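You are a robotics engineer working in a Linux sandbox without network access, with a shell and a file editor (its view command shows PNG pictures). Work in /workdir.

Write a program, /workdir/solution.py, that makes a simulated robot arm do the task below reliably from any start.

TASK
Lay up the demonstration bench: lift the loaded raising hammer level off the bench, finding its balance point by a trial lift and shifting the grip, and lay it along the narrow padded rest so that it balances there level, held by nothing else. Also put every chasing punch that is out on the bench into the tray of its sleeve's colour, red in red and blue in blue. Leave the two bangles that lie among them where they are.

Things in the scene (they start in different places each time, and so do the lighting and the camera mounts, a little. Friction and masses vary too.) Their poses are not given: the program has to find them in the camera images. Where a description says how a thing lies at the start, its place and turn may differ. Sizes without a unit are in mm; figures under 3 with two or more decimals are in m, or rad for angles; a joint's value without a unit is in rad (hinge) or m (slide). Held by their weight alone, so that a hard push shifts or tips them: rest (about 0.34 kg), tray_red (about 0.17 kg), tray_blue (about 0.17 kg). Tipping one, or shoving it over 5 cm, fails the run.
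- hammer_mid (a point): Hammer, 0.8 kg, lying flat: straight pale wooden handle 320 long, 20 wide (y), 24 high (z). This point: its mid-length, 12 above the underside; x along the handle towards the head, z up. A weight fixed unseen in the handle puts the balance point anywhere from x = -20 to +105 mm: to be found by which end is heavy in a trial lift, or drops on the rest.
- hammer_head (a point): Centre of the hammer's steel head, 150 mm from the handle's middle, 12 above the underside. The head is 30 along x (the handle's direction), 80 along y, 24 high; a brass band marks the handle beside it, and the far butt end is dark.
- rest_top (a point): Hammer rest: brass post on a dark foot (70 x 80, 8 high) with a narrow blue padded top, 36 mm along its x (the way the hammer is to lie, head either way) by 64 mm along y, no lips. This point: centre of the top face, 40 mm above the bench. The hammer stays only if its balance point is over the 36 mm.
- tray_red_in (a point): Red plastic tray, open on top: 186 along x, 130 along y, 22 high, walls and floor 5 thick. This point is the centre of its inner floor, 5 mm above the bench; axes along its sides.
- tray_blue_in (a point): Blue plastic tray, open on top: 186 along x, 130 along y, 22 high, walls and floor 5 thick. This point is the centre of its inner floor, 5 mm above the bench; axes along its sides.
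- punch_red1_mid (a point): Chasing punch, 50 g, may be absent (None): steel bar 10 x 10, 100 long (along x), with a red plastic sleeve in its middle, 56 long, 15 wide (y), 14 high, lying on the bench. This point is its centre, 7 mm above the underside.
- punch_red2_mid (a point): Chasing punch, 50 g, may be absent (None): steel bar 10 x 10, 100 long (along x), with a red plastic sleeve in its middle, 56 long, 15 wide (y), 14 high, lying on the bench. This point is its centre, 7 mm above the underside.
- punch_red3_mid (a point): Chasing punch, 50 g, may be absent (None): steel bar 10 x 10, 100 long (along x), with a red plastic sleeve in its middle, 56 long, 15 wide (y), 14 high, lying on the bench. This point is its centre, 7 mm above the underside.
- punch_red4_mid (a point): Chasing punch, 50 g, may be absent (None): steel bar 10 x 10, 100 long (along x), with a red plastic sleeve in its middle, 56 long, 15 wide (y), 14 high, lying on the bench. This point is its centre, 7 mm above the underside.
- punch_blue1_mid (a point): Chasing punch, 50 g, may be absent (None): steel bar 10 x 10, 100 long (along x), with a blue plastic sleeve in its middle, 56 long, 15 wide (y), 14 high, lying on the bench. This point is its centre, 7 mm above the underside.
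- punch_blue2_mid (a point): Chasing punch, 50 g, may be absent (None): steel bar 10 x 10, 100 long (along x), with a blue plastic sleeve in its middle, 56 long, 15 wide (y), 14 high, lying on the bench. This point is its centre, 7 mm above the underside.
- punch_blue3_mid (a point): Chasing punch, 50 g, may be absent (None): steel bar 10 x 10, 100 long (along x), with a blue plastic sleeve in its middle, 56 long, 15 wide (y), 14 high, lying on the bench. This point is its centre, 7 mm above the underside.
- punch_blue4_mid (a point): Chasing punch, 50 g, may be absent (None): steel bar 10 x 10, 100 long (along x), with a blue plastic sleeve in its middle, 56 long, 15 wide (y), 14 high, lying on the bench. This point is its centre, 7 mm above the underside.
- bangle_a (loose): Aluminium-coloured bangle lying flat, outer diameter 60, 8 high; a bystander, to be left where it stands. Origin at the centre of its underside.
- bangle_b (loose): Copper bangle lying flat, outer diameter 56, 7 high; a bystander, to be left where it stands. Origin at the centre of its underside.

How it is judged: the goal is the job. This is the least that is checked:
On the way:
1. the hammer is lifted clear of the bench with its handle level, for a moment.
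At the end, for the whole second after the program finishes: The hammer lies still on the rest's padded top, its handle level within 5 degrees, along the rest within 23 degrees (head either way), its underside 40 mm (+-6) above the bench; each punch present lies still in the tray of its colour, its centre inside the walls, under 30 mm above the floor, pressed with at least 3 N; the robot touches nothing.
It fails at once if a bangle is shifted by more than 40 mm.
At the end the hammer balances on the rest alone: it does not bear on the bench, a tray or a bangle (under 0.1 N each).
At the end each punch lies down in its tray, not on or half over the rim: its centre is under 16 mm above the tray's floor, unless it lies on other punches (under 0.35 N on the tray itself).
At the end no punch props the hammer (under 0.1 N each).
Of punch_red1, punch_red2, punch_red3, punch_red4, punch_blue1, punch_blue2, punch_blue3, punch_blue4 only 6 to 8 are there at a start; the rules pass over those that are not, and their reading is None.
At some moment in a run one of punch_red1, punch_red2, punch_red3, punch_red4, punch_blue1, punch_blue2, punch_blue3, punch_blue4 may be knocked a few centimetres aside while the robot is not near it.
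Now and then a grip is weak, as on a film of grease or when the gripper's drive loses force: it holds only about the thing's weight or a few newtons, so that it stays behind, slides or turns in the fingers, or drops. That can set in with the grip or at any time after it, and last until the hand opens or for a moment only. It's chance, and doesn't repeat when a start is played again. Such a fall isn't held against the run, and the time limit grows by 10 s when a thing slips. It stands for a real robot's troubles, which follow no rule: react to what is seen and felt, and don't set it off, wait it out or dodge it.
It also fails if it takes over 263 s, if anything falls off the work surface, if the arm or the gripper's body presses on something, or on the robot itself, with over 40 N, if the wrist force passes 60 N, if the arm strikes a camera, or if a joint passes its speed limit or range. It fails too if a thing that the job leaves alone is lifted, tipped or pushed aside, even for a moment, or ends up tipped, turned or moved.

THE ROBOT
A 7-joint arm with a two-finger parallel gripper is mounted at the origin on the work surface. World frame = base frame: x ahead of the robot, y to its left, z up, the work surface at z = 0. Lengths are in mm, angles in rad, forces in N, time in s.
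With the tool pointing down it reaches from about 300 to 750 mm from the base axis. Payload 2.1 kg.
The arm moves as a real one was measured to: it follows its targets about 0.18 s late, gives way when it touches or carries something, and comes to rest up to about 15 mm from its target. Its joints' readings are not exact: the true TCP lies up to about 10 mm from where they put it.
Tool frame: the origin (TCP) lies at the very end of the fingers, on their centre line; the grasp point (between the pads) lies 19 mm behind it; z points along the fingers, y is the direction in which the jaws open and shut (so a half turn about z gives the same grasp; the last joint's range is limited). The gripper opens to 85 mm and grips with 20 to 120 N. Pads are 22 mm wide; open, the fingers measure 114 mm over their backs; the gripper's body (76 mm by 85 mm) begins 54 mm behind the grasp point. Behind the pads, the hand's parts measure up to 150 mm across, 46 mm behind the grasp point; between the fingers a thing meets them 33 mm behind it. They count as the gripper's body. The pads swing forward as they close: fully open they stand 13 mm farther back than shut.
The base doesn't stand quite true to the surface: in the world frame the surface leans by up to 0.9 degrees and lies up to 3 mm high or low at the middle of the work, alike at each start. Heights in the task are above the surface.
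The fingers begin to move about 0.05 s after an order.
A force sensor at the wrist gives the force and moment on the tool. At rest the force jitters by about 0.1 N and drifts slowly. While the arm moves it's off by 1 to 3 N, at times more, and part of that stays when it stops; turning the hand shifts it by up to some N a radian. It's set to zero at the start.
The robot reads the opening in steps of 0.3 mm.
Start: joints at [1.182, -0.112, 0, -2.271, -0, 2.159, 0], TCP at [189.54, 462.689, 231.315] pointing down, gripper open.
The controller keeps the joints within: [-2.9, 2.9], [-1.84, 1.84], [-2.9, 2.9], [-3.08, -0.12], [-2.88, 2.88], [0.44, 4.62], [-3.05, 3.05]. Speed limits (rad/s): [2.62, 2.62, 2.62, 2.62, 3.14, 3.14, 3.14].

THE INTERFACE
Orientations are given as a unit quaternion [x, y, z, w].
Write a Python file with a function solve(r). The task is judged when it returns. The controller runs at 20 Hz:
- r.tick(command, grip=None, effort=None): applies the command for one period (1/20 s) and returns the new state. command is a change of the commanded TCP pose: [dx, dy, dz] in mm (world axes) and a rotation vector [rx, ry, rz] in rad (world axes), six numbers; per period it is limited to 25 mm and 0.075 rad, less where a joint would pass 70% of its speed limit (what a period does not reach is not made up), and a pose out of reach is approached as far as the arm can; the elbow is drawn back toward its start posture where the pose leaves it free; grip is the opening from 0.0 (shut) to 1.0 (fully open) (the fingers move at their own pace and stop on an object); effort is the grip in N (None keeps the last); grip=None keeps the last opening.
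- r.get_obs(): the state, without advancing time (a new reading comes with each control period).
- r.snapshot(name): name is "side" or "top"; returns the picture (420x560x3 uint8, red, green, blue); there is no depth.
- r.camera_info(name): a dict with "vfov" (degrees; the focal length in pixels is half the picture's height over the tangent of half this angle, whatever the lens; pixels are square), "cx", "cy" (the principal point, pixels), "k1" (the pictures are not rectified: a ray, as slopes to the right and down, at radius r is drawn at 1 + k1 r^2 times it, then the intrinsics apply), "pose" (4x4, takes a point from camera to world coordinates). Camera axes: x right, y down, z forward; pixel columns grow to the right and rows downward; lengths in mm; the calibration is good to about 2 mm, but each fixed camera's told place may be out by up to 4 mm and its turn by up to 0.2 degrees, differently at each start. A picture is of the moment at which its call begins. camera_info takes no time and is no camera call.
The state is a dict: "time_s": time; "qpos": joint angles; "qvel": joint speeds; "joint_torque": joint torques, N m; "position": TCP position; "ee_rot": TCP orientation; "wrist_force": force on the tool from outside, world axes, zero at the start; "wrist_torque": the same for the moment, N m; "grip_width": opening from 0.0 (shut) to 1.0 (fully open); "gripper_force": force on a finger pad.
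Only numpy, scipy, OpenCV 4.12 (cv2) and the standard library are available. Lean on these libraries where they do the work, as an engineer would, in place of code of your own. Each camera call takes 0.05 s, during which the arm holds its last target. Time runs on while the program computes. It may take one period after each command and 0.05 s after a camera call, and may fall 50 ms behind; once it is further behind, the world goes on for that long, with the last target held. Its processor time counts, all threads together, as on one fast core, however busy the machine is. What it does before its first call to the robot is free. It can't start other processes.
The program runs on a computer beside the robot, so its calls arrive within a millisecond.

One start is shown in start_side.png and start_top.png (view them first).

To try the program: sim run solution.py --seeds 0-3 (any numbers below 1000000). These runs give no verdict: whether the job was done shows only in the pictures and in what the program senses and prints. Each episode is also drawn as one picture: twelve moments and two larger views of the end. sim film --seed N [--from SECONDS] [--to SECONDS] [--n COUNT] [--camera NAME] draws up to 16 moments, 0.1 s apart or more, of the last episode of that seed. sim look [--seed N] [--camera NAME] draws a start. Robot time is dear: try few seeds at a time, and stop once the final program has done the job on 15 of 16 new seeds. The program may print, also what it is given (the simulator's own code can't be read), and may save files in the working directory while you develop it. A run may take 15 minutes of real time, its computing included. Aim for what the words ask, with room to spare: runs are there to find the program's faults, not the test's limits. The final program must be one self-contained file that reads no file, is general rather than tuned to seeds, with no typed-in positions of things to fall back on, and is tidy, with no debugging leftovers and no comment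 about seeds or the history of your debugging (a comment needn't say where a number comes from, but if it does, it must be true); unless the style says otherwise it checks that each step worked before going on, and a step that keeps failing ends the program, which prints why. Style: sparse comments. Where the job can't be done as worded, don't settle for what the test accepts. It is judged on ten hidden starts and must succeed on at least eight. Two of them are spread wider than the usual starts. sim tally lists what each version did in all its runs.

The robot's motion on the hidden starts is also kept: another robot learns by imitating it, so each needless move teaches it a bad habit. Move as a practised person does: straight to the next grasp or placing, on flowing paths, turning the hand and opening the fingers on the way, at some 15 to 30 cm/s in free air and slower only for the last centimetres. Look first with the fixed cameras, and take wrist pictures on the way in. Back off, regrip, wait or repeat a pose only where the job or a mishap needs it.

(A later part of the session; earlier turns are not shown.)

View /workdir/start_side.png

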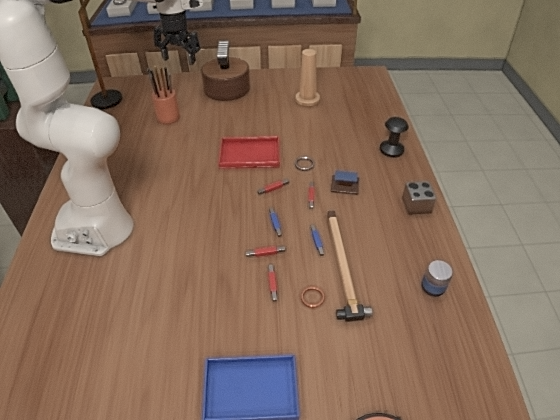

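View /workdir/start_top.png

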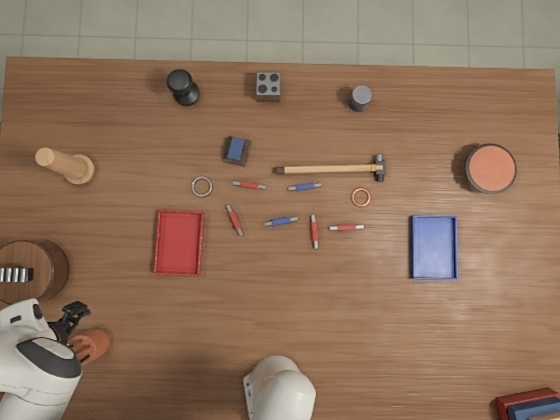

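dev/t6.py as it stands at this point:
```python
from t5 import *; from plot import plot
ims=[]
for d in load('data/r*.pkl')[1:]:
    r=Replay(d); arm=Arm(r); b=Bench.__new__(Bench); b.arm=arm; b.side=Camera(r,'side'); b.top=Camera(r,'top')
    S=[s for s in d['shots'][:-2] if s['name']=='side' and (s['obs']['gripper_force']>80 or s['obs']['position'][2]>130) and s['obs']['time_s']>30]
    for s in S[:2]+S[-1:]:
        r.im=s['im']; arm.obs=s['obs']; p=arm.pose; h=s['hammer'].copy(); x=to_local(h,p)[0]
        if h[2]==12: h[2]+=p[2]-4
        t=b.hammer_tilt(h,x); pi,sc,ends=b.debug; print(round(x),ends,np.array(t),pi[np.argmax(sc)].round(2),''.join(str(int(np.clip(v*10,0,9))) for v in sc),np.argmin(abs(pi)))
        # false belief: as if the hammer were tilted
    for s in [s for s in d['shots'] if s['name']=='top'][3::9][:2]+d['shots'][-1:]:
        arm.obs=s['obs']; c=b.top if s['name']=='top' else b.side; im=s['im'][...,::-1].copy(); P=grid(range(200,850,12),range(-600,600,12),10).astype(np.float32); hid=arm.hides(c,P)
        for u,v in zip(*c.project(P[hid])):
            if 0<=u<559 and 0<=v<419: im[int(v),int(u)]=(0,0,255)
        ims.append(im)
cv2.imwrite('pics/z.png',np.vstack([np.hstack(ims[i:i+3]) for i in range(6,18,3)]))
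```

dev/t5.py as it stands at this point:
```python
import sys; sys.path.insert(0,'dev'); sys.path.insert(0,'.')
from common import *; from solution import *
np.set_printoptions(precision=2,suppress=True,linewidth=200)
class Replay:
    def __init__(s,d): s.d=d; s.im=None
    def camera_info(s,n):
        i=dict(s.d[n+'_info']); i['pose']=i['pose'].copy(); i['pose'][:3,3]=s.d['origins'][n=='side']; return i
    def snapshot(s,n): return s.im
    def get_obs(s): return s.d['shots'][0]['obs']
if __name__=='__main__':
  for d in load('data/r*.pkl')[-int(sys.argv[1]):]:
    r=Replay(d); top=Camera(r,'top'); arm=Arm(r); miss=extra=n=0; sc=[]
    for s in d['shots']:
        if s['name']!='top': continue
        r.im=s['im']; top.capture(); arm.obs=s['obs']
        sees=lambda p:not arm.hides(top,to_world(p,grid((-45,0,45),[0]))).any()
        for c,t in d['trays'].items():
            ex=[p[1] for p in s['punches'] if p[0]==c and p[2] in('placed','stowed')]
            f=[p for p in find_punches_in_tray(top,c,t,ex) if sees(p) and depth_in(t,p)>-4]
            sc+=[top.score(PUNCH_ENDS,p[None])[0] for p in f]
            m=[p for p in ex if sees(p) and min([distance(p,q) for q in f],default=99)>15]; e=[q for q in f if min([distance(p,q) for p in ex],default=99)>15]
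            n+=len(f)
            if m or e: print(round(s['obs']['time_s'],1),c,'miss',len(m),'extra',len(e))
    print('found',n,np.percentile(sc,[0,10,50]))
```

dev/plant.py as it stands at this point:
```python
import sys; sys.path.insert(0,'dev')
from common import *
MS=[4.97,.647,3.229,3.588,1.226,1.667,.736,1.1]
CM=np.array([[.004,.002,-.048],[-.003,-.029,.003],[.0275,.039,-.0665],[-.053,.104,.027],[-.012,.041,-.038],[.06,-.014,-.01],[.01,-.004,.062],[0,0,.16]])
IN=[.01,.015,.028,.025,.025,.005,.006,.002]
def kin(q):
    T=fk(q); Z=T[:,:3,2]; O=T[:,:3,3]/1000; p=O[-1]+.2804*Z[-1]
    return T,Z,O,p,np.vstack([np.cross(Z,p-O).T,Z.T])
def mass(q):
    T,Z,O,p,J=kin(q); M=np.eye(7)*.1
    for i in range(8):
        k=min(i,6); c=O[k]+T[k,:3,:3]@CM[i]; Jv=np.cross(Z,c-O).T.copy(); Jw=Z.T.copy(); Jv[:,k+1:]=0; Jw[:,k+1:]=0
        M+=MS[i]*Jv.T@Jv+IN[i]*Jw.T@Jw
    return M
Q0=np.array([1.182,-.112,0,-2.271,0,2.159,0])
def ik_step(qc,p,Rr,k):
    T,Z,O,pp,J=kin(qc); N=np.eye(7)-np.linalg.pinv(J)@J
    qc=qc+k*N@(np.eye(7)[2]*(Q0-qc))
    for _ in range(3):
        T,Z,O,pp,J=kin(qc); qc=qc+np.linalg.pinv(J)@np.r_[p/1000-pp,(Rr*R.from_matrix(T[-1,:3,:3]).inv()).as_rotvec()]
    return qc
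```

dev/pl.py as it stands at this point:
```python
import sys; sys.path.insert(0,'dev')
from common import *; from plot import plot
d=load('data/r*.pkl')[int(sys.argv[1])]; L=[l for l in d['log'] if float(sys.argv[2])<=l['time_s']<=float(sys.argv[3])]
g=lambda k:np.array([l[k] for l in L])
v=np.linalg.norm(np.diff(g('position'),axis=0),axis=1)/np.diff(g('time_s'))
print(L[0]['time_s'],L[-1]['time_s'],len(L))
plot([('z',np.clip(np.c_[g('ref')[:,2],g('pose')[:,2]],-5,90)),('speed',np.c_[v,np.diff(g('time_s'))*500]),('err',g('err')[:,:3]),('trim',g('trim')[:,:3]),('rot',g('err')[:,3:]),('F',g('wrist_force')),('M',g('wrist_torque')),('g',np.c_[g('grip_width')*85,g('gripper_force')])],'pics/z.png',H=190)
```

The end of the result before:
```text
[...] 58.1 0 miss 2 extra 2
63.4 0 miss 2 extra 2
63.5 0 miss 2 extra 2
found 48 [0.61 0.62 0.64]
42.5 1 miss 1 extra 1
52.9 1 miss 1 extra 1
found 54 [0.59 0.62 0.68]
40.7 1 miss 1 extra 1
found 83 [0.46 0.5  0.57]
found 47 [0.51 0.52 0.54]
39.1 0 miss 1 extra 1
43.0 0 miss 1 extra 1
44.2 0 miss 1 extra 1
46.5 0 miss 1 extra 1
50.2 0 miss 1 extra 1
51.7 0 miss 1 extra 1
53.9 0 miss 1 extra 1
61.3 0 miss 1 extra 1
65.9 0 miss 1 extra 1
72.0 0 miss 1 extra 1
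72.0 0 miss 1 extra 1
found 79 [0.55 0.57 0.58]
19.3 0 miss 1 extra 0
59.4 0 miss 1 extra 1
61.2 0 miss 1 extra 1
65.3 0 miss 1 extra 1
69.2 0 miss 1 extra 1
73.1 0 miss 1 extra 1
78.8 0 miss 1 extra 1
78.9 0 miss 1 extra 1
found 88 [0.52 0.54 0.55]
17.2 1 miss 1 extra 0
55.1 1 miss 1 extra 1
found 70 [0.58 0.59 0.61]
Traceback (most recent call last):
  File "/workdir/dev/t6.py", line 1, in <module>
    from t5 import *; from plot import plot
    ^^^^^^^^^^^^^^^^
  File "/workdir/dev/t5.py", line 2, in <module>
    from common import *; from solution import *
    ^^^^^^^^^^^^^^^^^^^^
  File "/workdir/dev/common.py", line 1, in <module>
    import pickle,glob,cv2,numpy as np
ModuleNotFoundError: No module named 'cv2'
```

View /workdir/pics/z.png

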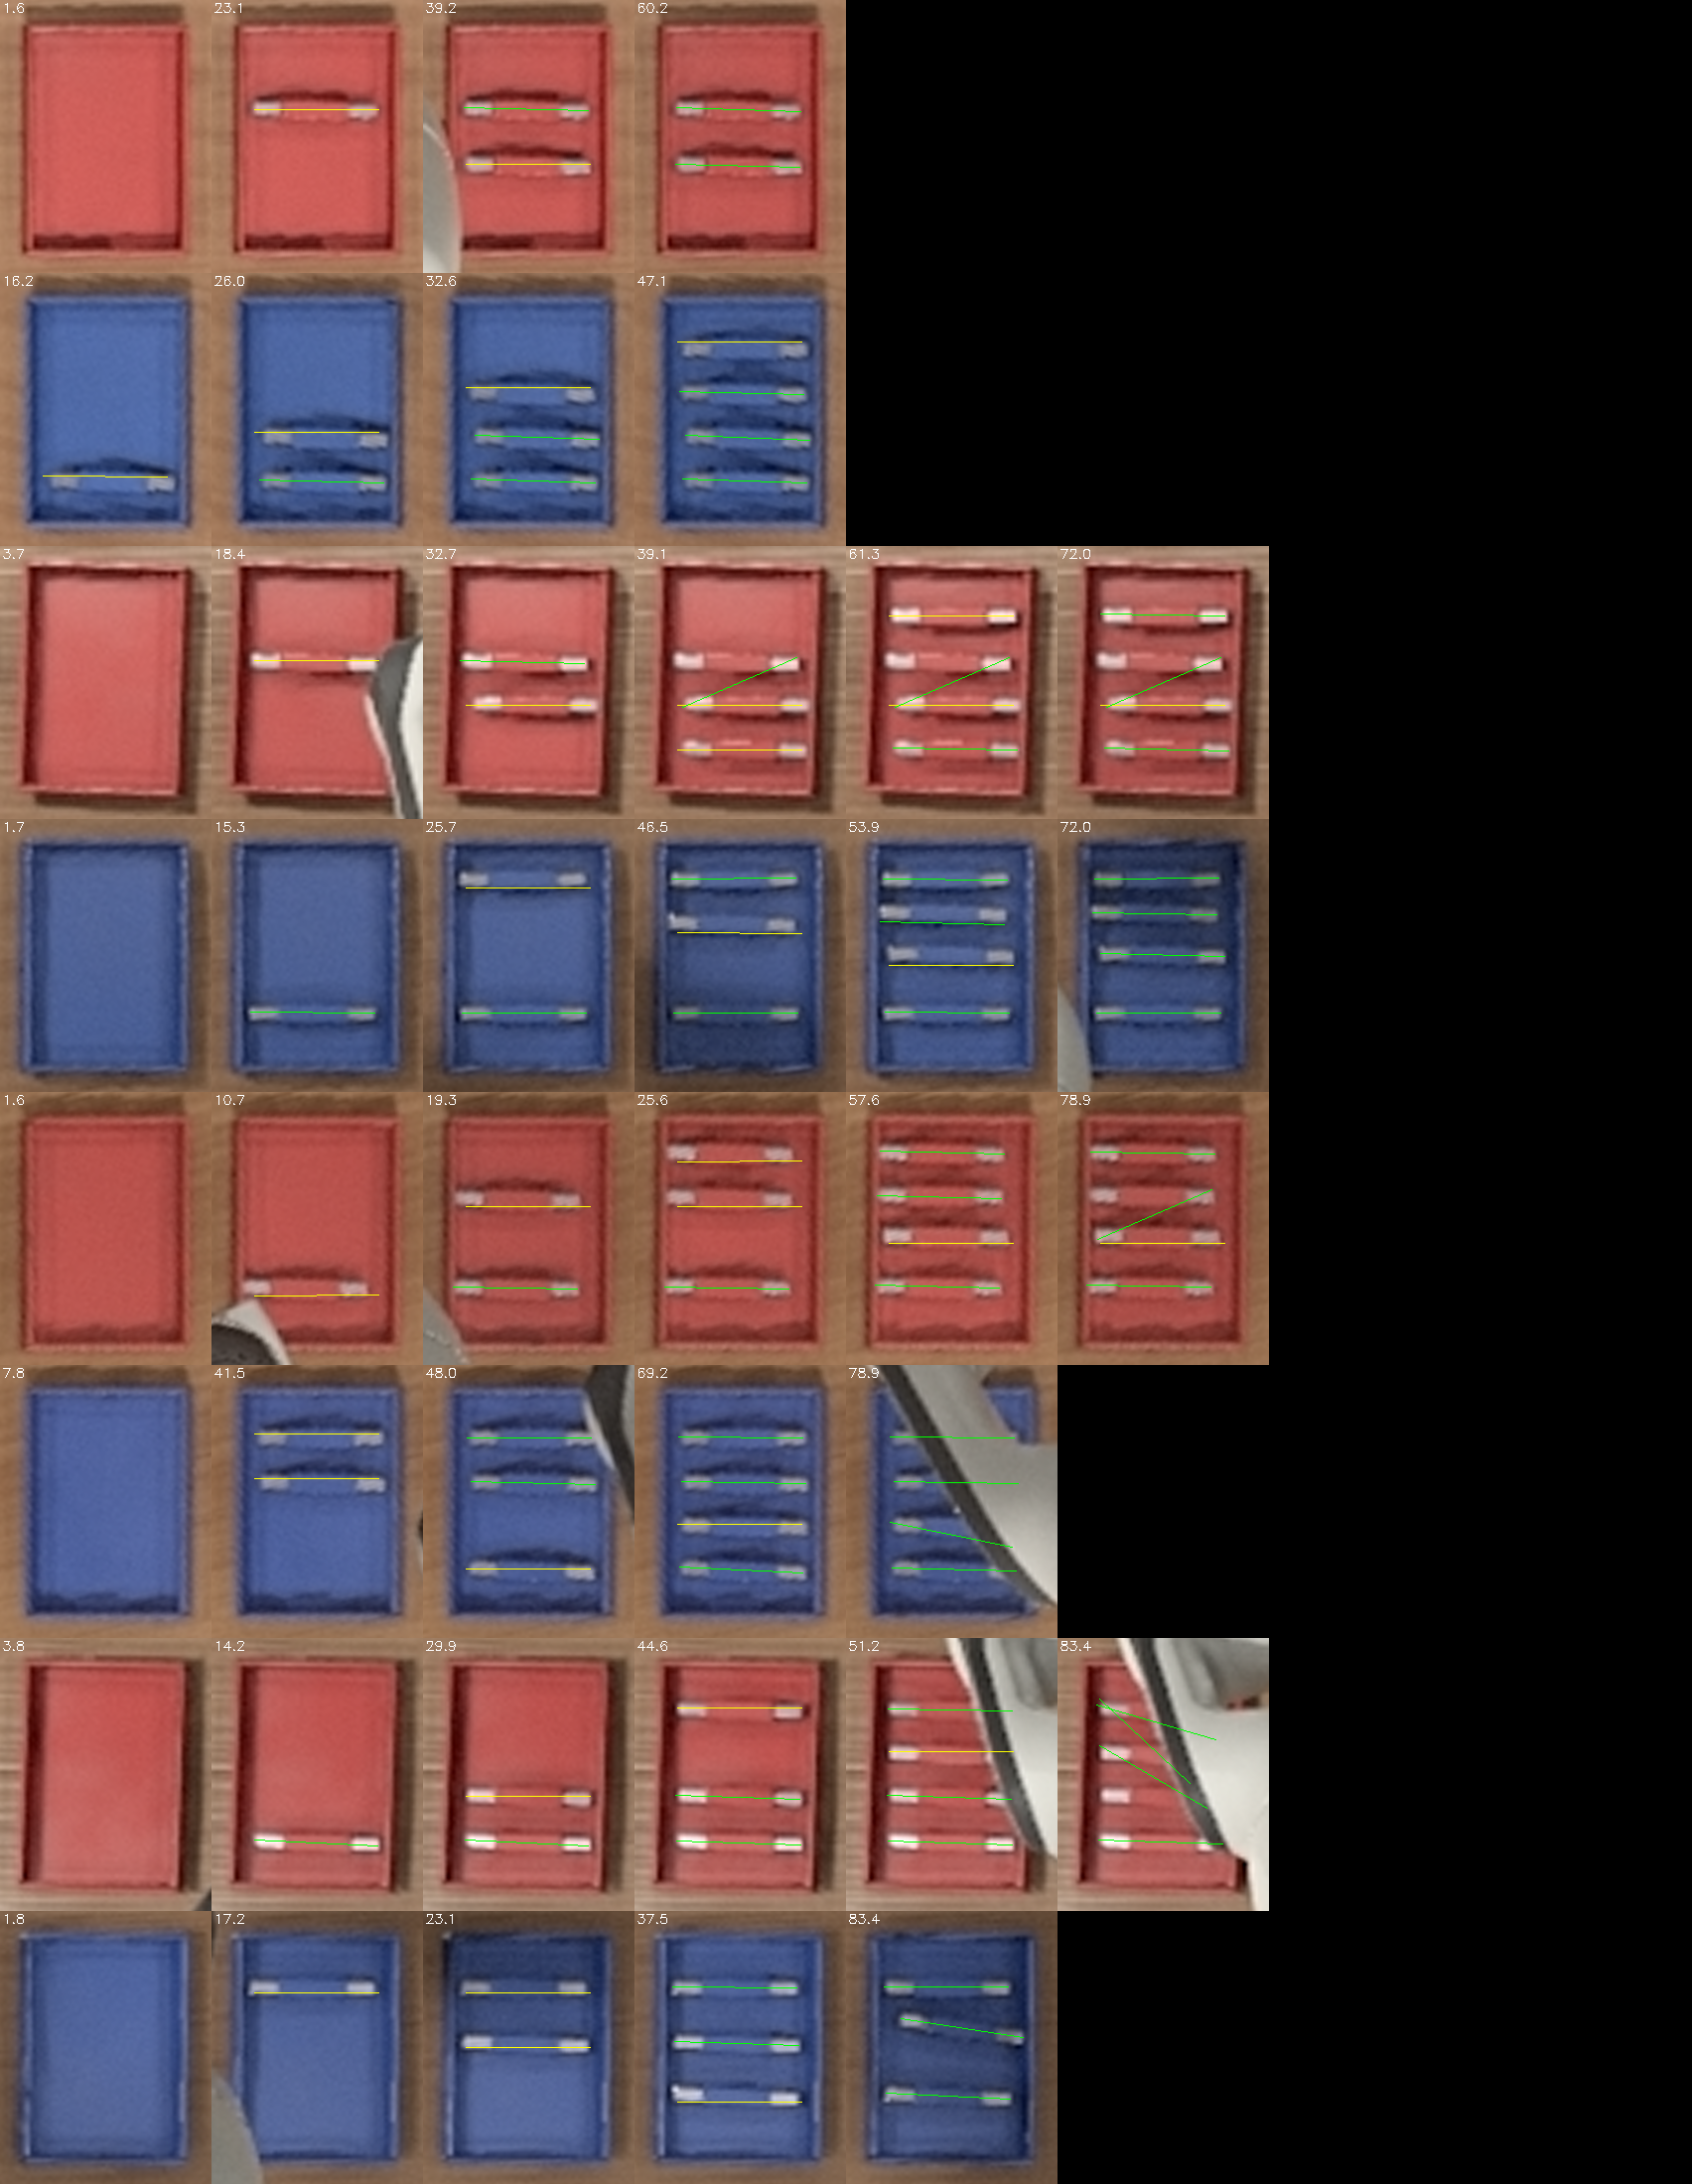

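```bash
cd /workdir; python3 dev/t6.py && cp pics/z.png pics/w.png
```

View /workdir/pics/w.png

```text
43 [150] [0.   0.51] -0.1 5555555455554444444444444433333 11
80 [150] [0.   0.52] -0.01 5555555555445555454444444444444 8
80 [150] [0.   0.23] -0.07 0222222222111111110000000000000 8
45 [-150] [0.   0.86] 0.07 3456666666788888876531000001112 11
85 [-150] [0.   0.85] 0.05 4556767888865300000111111111111 7
83 [-150] [0.  0.7] 0.06 0034567667777410011122111111000 8
42 [-150] [0.   0.72] -0.03 5555555667766666544321000101011 11
90 [-150] [0.   0.74] 0.0 5555667777432011111222212222222 7
88 [-150] [0.   0.82] -0.0 0245567851000001011100200011000 7
44 [-150] [-0.11  0.75] -0.11 7777776555444443210000000111111 11
10 [-150] [-0.1   0.81] -0.1 6788778876666544433332210001111 14
12 [-150] [0.   0.64] 0.12 0122234556666566666666431111111 14
42 [150] [0.   0.49] -0.07 4444444444444444444333332222222 11
-3 [150] [0.   0.51] -0.04 2334444444555544444443332222221 16
-1 [150] [0.   0.38] -0.08 0000000002333333332211100000000 15
41 [150] [0.   0.31] -0.11 3333333333322221111000000000000 11
-3 [150] [0.  0.3] -0.09 0012222233333322221111110000000 15
9 [150] [0.   0.34] -0.07 0000122233333332332222110000000 14
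```

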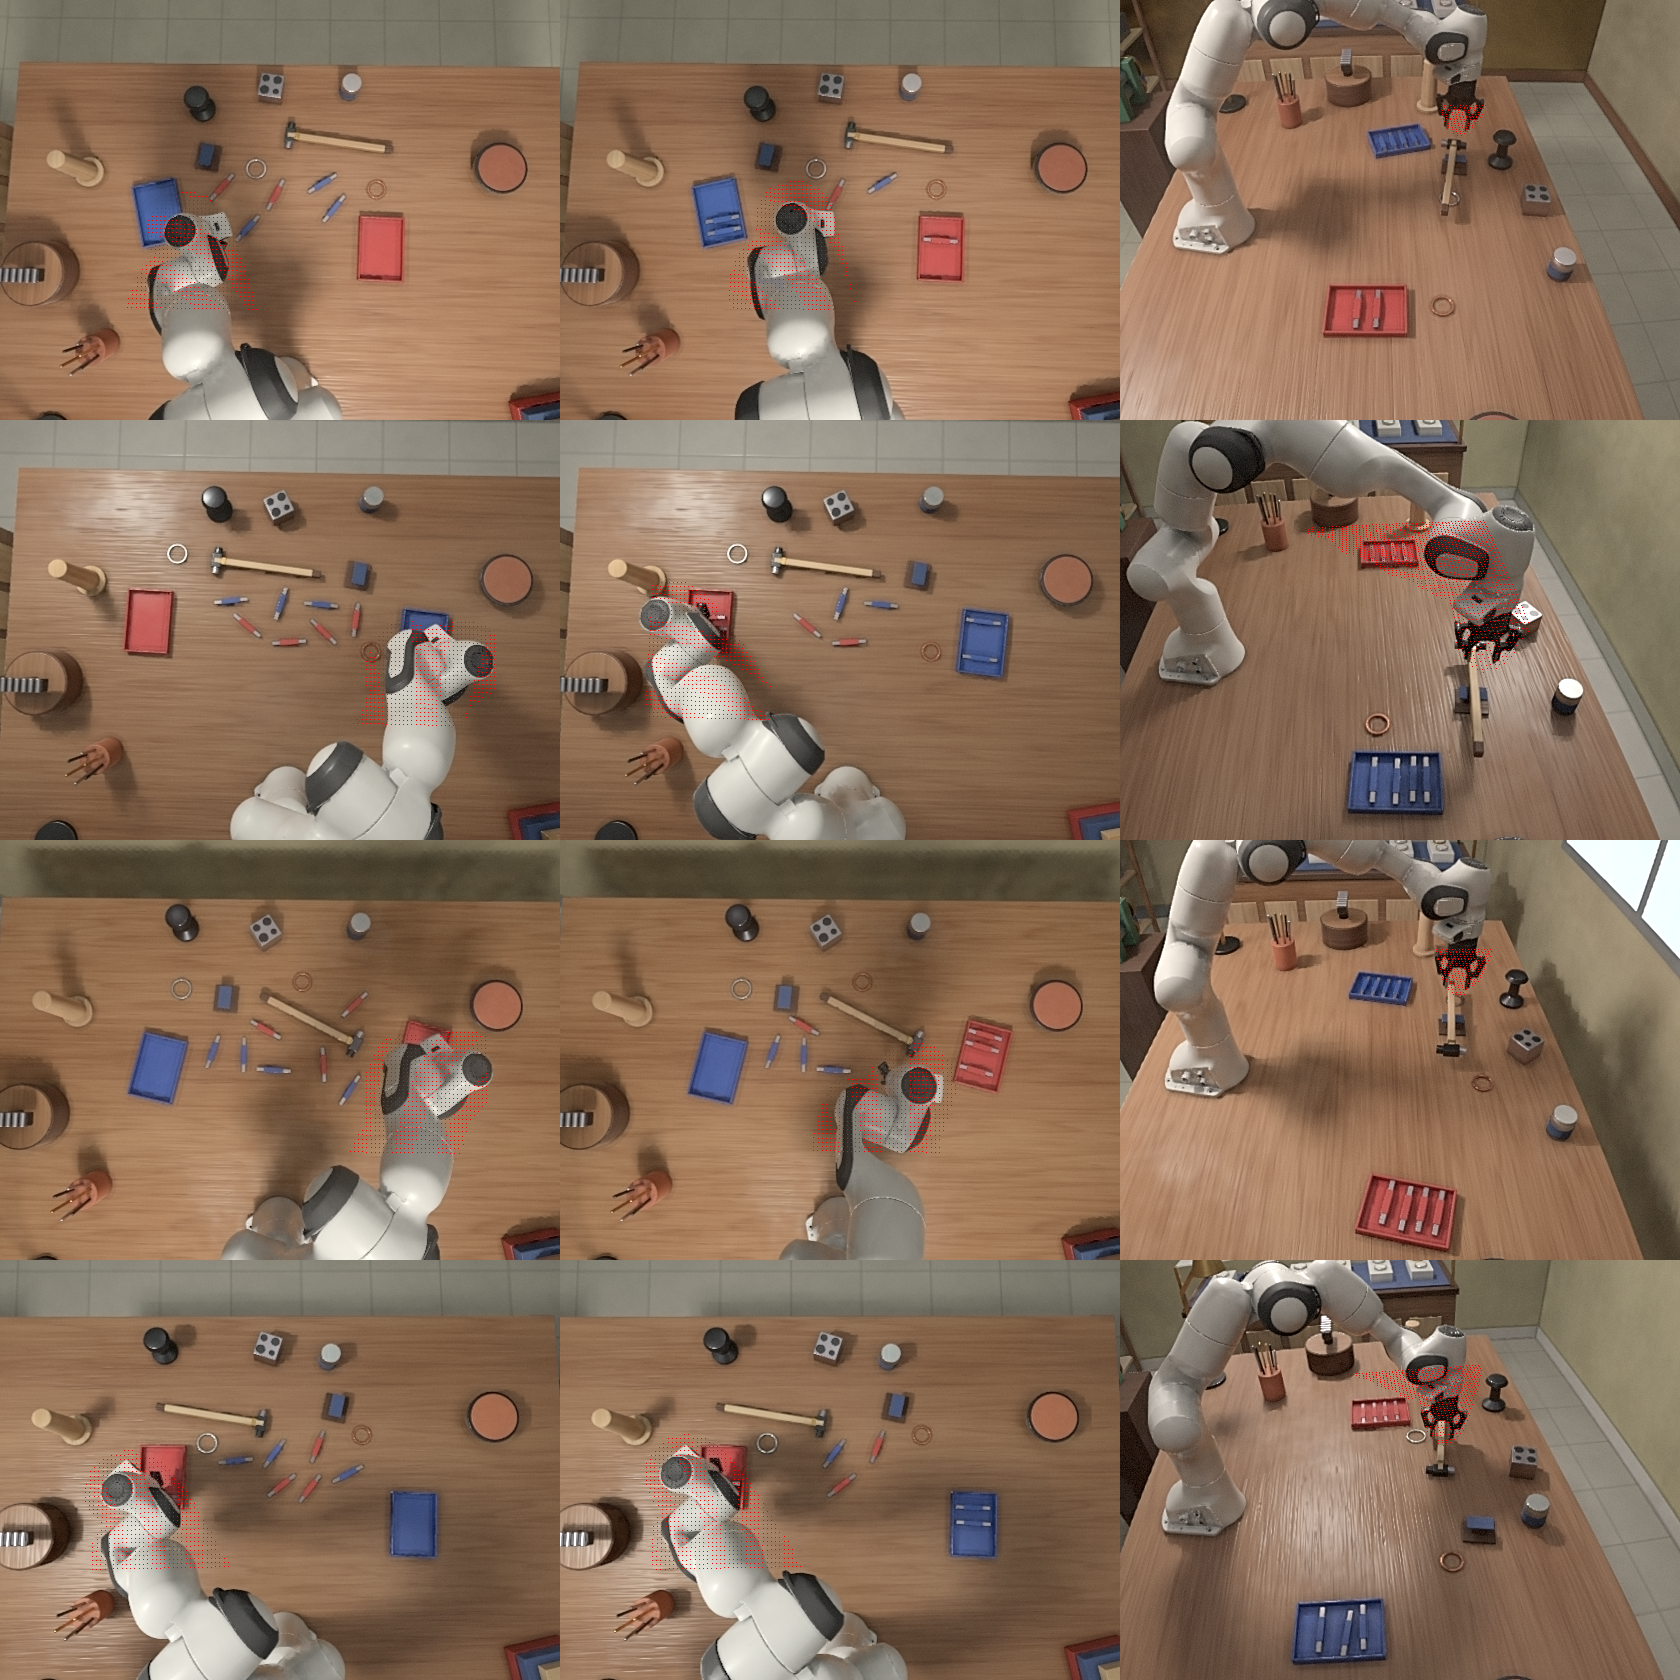

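```bash
cd /workdir; cat > dev/cal.py <<'E'
from t5 import *
from scipy.optimize import least_squares
import os
rows=[]
files=sorted(glob.glob('data/r*.pkl'))
for k,f in enumerate(files):
    cf=f.replace('/r','/c')
    if not os.path.exists(cf):
        d=pickle.load(open(f,'rb')); r=Replay(d); top=Camera(r,'top'); arm=Arm(r); L=d['log']; g=np.array([l['g'] for l in L])*85; out=[]
        shots=[s for s in d['shots'] if s['name']=='top']; r.im=shots[0]['im']; top.capture()
        ev=np.nonzero((g[1:]>1)!=(g[:-1]>1))[0]
        for i,j in zip(ev[::2],ev[1::2]):
            if not 20<g[j+1]<25 or L[j]['grip_width']<.1: continue
            a=i+4; gf=min(l['gripper_force'] for l in L[a:j+1])
            pre=[s for s in shots if s['i']<=i+2][-1]; pk=min(pre['punches'],key=lambda p:distance(p[1],L[a]['pose'])); c=pk[0]
            for s in shots:
                if s['i']<j+20: continue
                r.im=s['im']; arm.obs=s['obs']
                if arm.hides(top,to_world(L[j]['pose'],grid((-55,0,55),[0]))).any(): continue
                top.capture(); fo=[p for p in find_punches_in_tray(top,c,d['trays'][c]) if distance(p,L[j]['pose'])<30]
                if fo:
                    p=min(fo,key=lambda p:distance(p,L[j]['pose'])); p=refine([top],PUNCH_ENDS,at_height(p,13),(1,1,0,.02,0))[0]
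                    out.append(dict(q0=L[a]['qpos'],p0=pk[1],q1=L[j]['qpos'],p1=p,gf=gf,F=L[j]['wrist_force'][2]))
                break
        pickle.dump(out,open(cf,'wb'))
    rows+=[dict(x,k=k) for x in pickle.load(open(cf,'rb')) if x['gf']>30]
N=len(files); touch=[s['obs']['qpos'] for s in load('data/e*.pkl')[0]['shots'][3::3]]
def tcp(q):
    T=fk(q)[-1]; return T[:3,3]+280.4*T[:3,2],np.arctan2(T[1,0],T[0,0])
def res(x,raw=False):
    dq=x[:7]*1e-3; pl=x[7:10]; out=[]; h=lambda p:p[2]-pl[0]-pl[1]*(p[0]-500)/1e3-pl[2]*p[1]/1e3
    for w in rows:
        s=x[12+2*w['k']:14+2*w['k']]+x[10:12]; (a,ya),(b,yb)=tcp(w['q0']+dq),tcp(w['q1']+dq)
        la=to_local(np.r_[a,ya],w['p0'][:2]+s); lb=to_local(np.r_[b,yb],w['p1'][:2]+s)
        out.append([lb[1],lb[0]-la[0],wrap(w['p1'][3]-yb)*60,(h(b)-h(a)-5)*1.5])
    if raw: return np.array(out)
    return np.r_[np.ravel(out),[4*h(tcp(q+dq)[0]) for q in touch],x[:7]/6,x[10:12]/1.5,x[12:]/1.8,pl/[3,10,10]]
x0=np.zeros(12+2*N); print(len(rows),'before',np.sqrt((res(x0,1)**2).mean(0)))
s=least_squares(res,x0,loss='soft_l1',f_scale=1.5); x=s.x; r=res(x,1)
print('dq',x[:7],'plane',x[7:10],'bias',x[10:12],'\nshifts',x[12:].reshape(-1,2).T,'\nrms',r.std(0),'mad',np.median(np.abs(r),0)*1.48,'mean',np.median(r,0))
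print('touch',res(x)[4*len(rows):][:4]/4)
from plant import ik_step,Q0
for p in [(330,-400),(500,-400),(450,0),(650,0),(650,200),(650,-200),(330,400),(500,400)]:
    q=Q0.copy()
    for u in np.linspace(0,1,60).tolist()+[1]*20: q=ik_step(q,np.array([190,463,231.])*(1-u)+u*np.r_[p,5],R.from_euler('ZYX',[1.4,0,np.pi]),.3)
    print(p,tcp(q)[0]-tcp(q+x[:7]*1e-3)[0]+[*x[10:12],0])
E
python3 dev/cal.py
```

```text
44 before [4.84 4.83 2.1  4.09]
dq [ 3.27 -4.29  3.65 -9.26 18.42 -1.54 11.85] plane [-3.43  4.48 -2.83] bias [-0.83  0.82] 
shifts [[-1.89 -5.41  1.64  3.39 -1.53  0.15  0.52]
 [-0.94  0.33 -1.37  1.41  2.23  0.19 -0.27]] 
rms [0.87 1.22 1.49 3.72] mad [0.92 1.14 0.79 0.36] mean [-0.29  0.35 -0.13 -0.05]
touch [-0.1   0.25  0.02 -0.17]
(330, -400) [-1.51 -5.61  0.93]
(500, -400) [-1.79 -6.78  0.96]
(450, 0) [ 3.91 -2.71  0.92]
(650, 0) [ 3.11 -5.87  0.96]
(650, 200) [ 4.86 -4.91  0.97]
(650, -200) [ 0.66 -7.12  0.97]
(330, 400) [5.61 1.37 0.92]
(500, 400) [ 6.38 -1.79  0.95]
```

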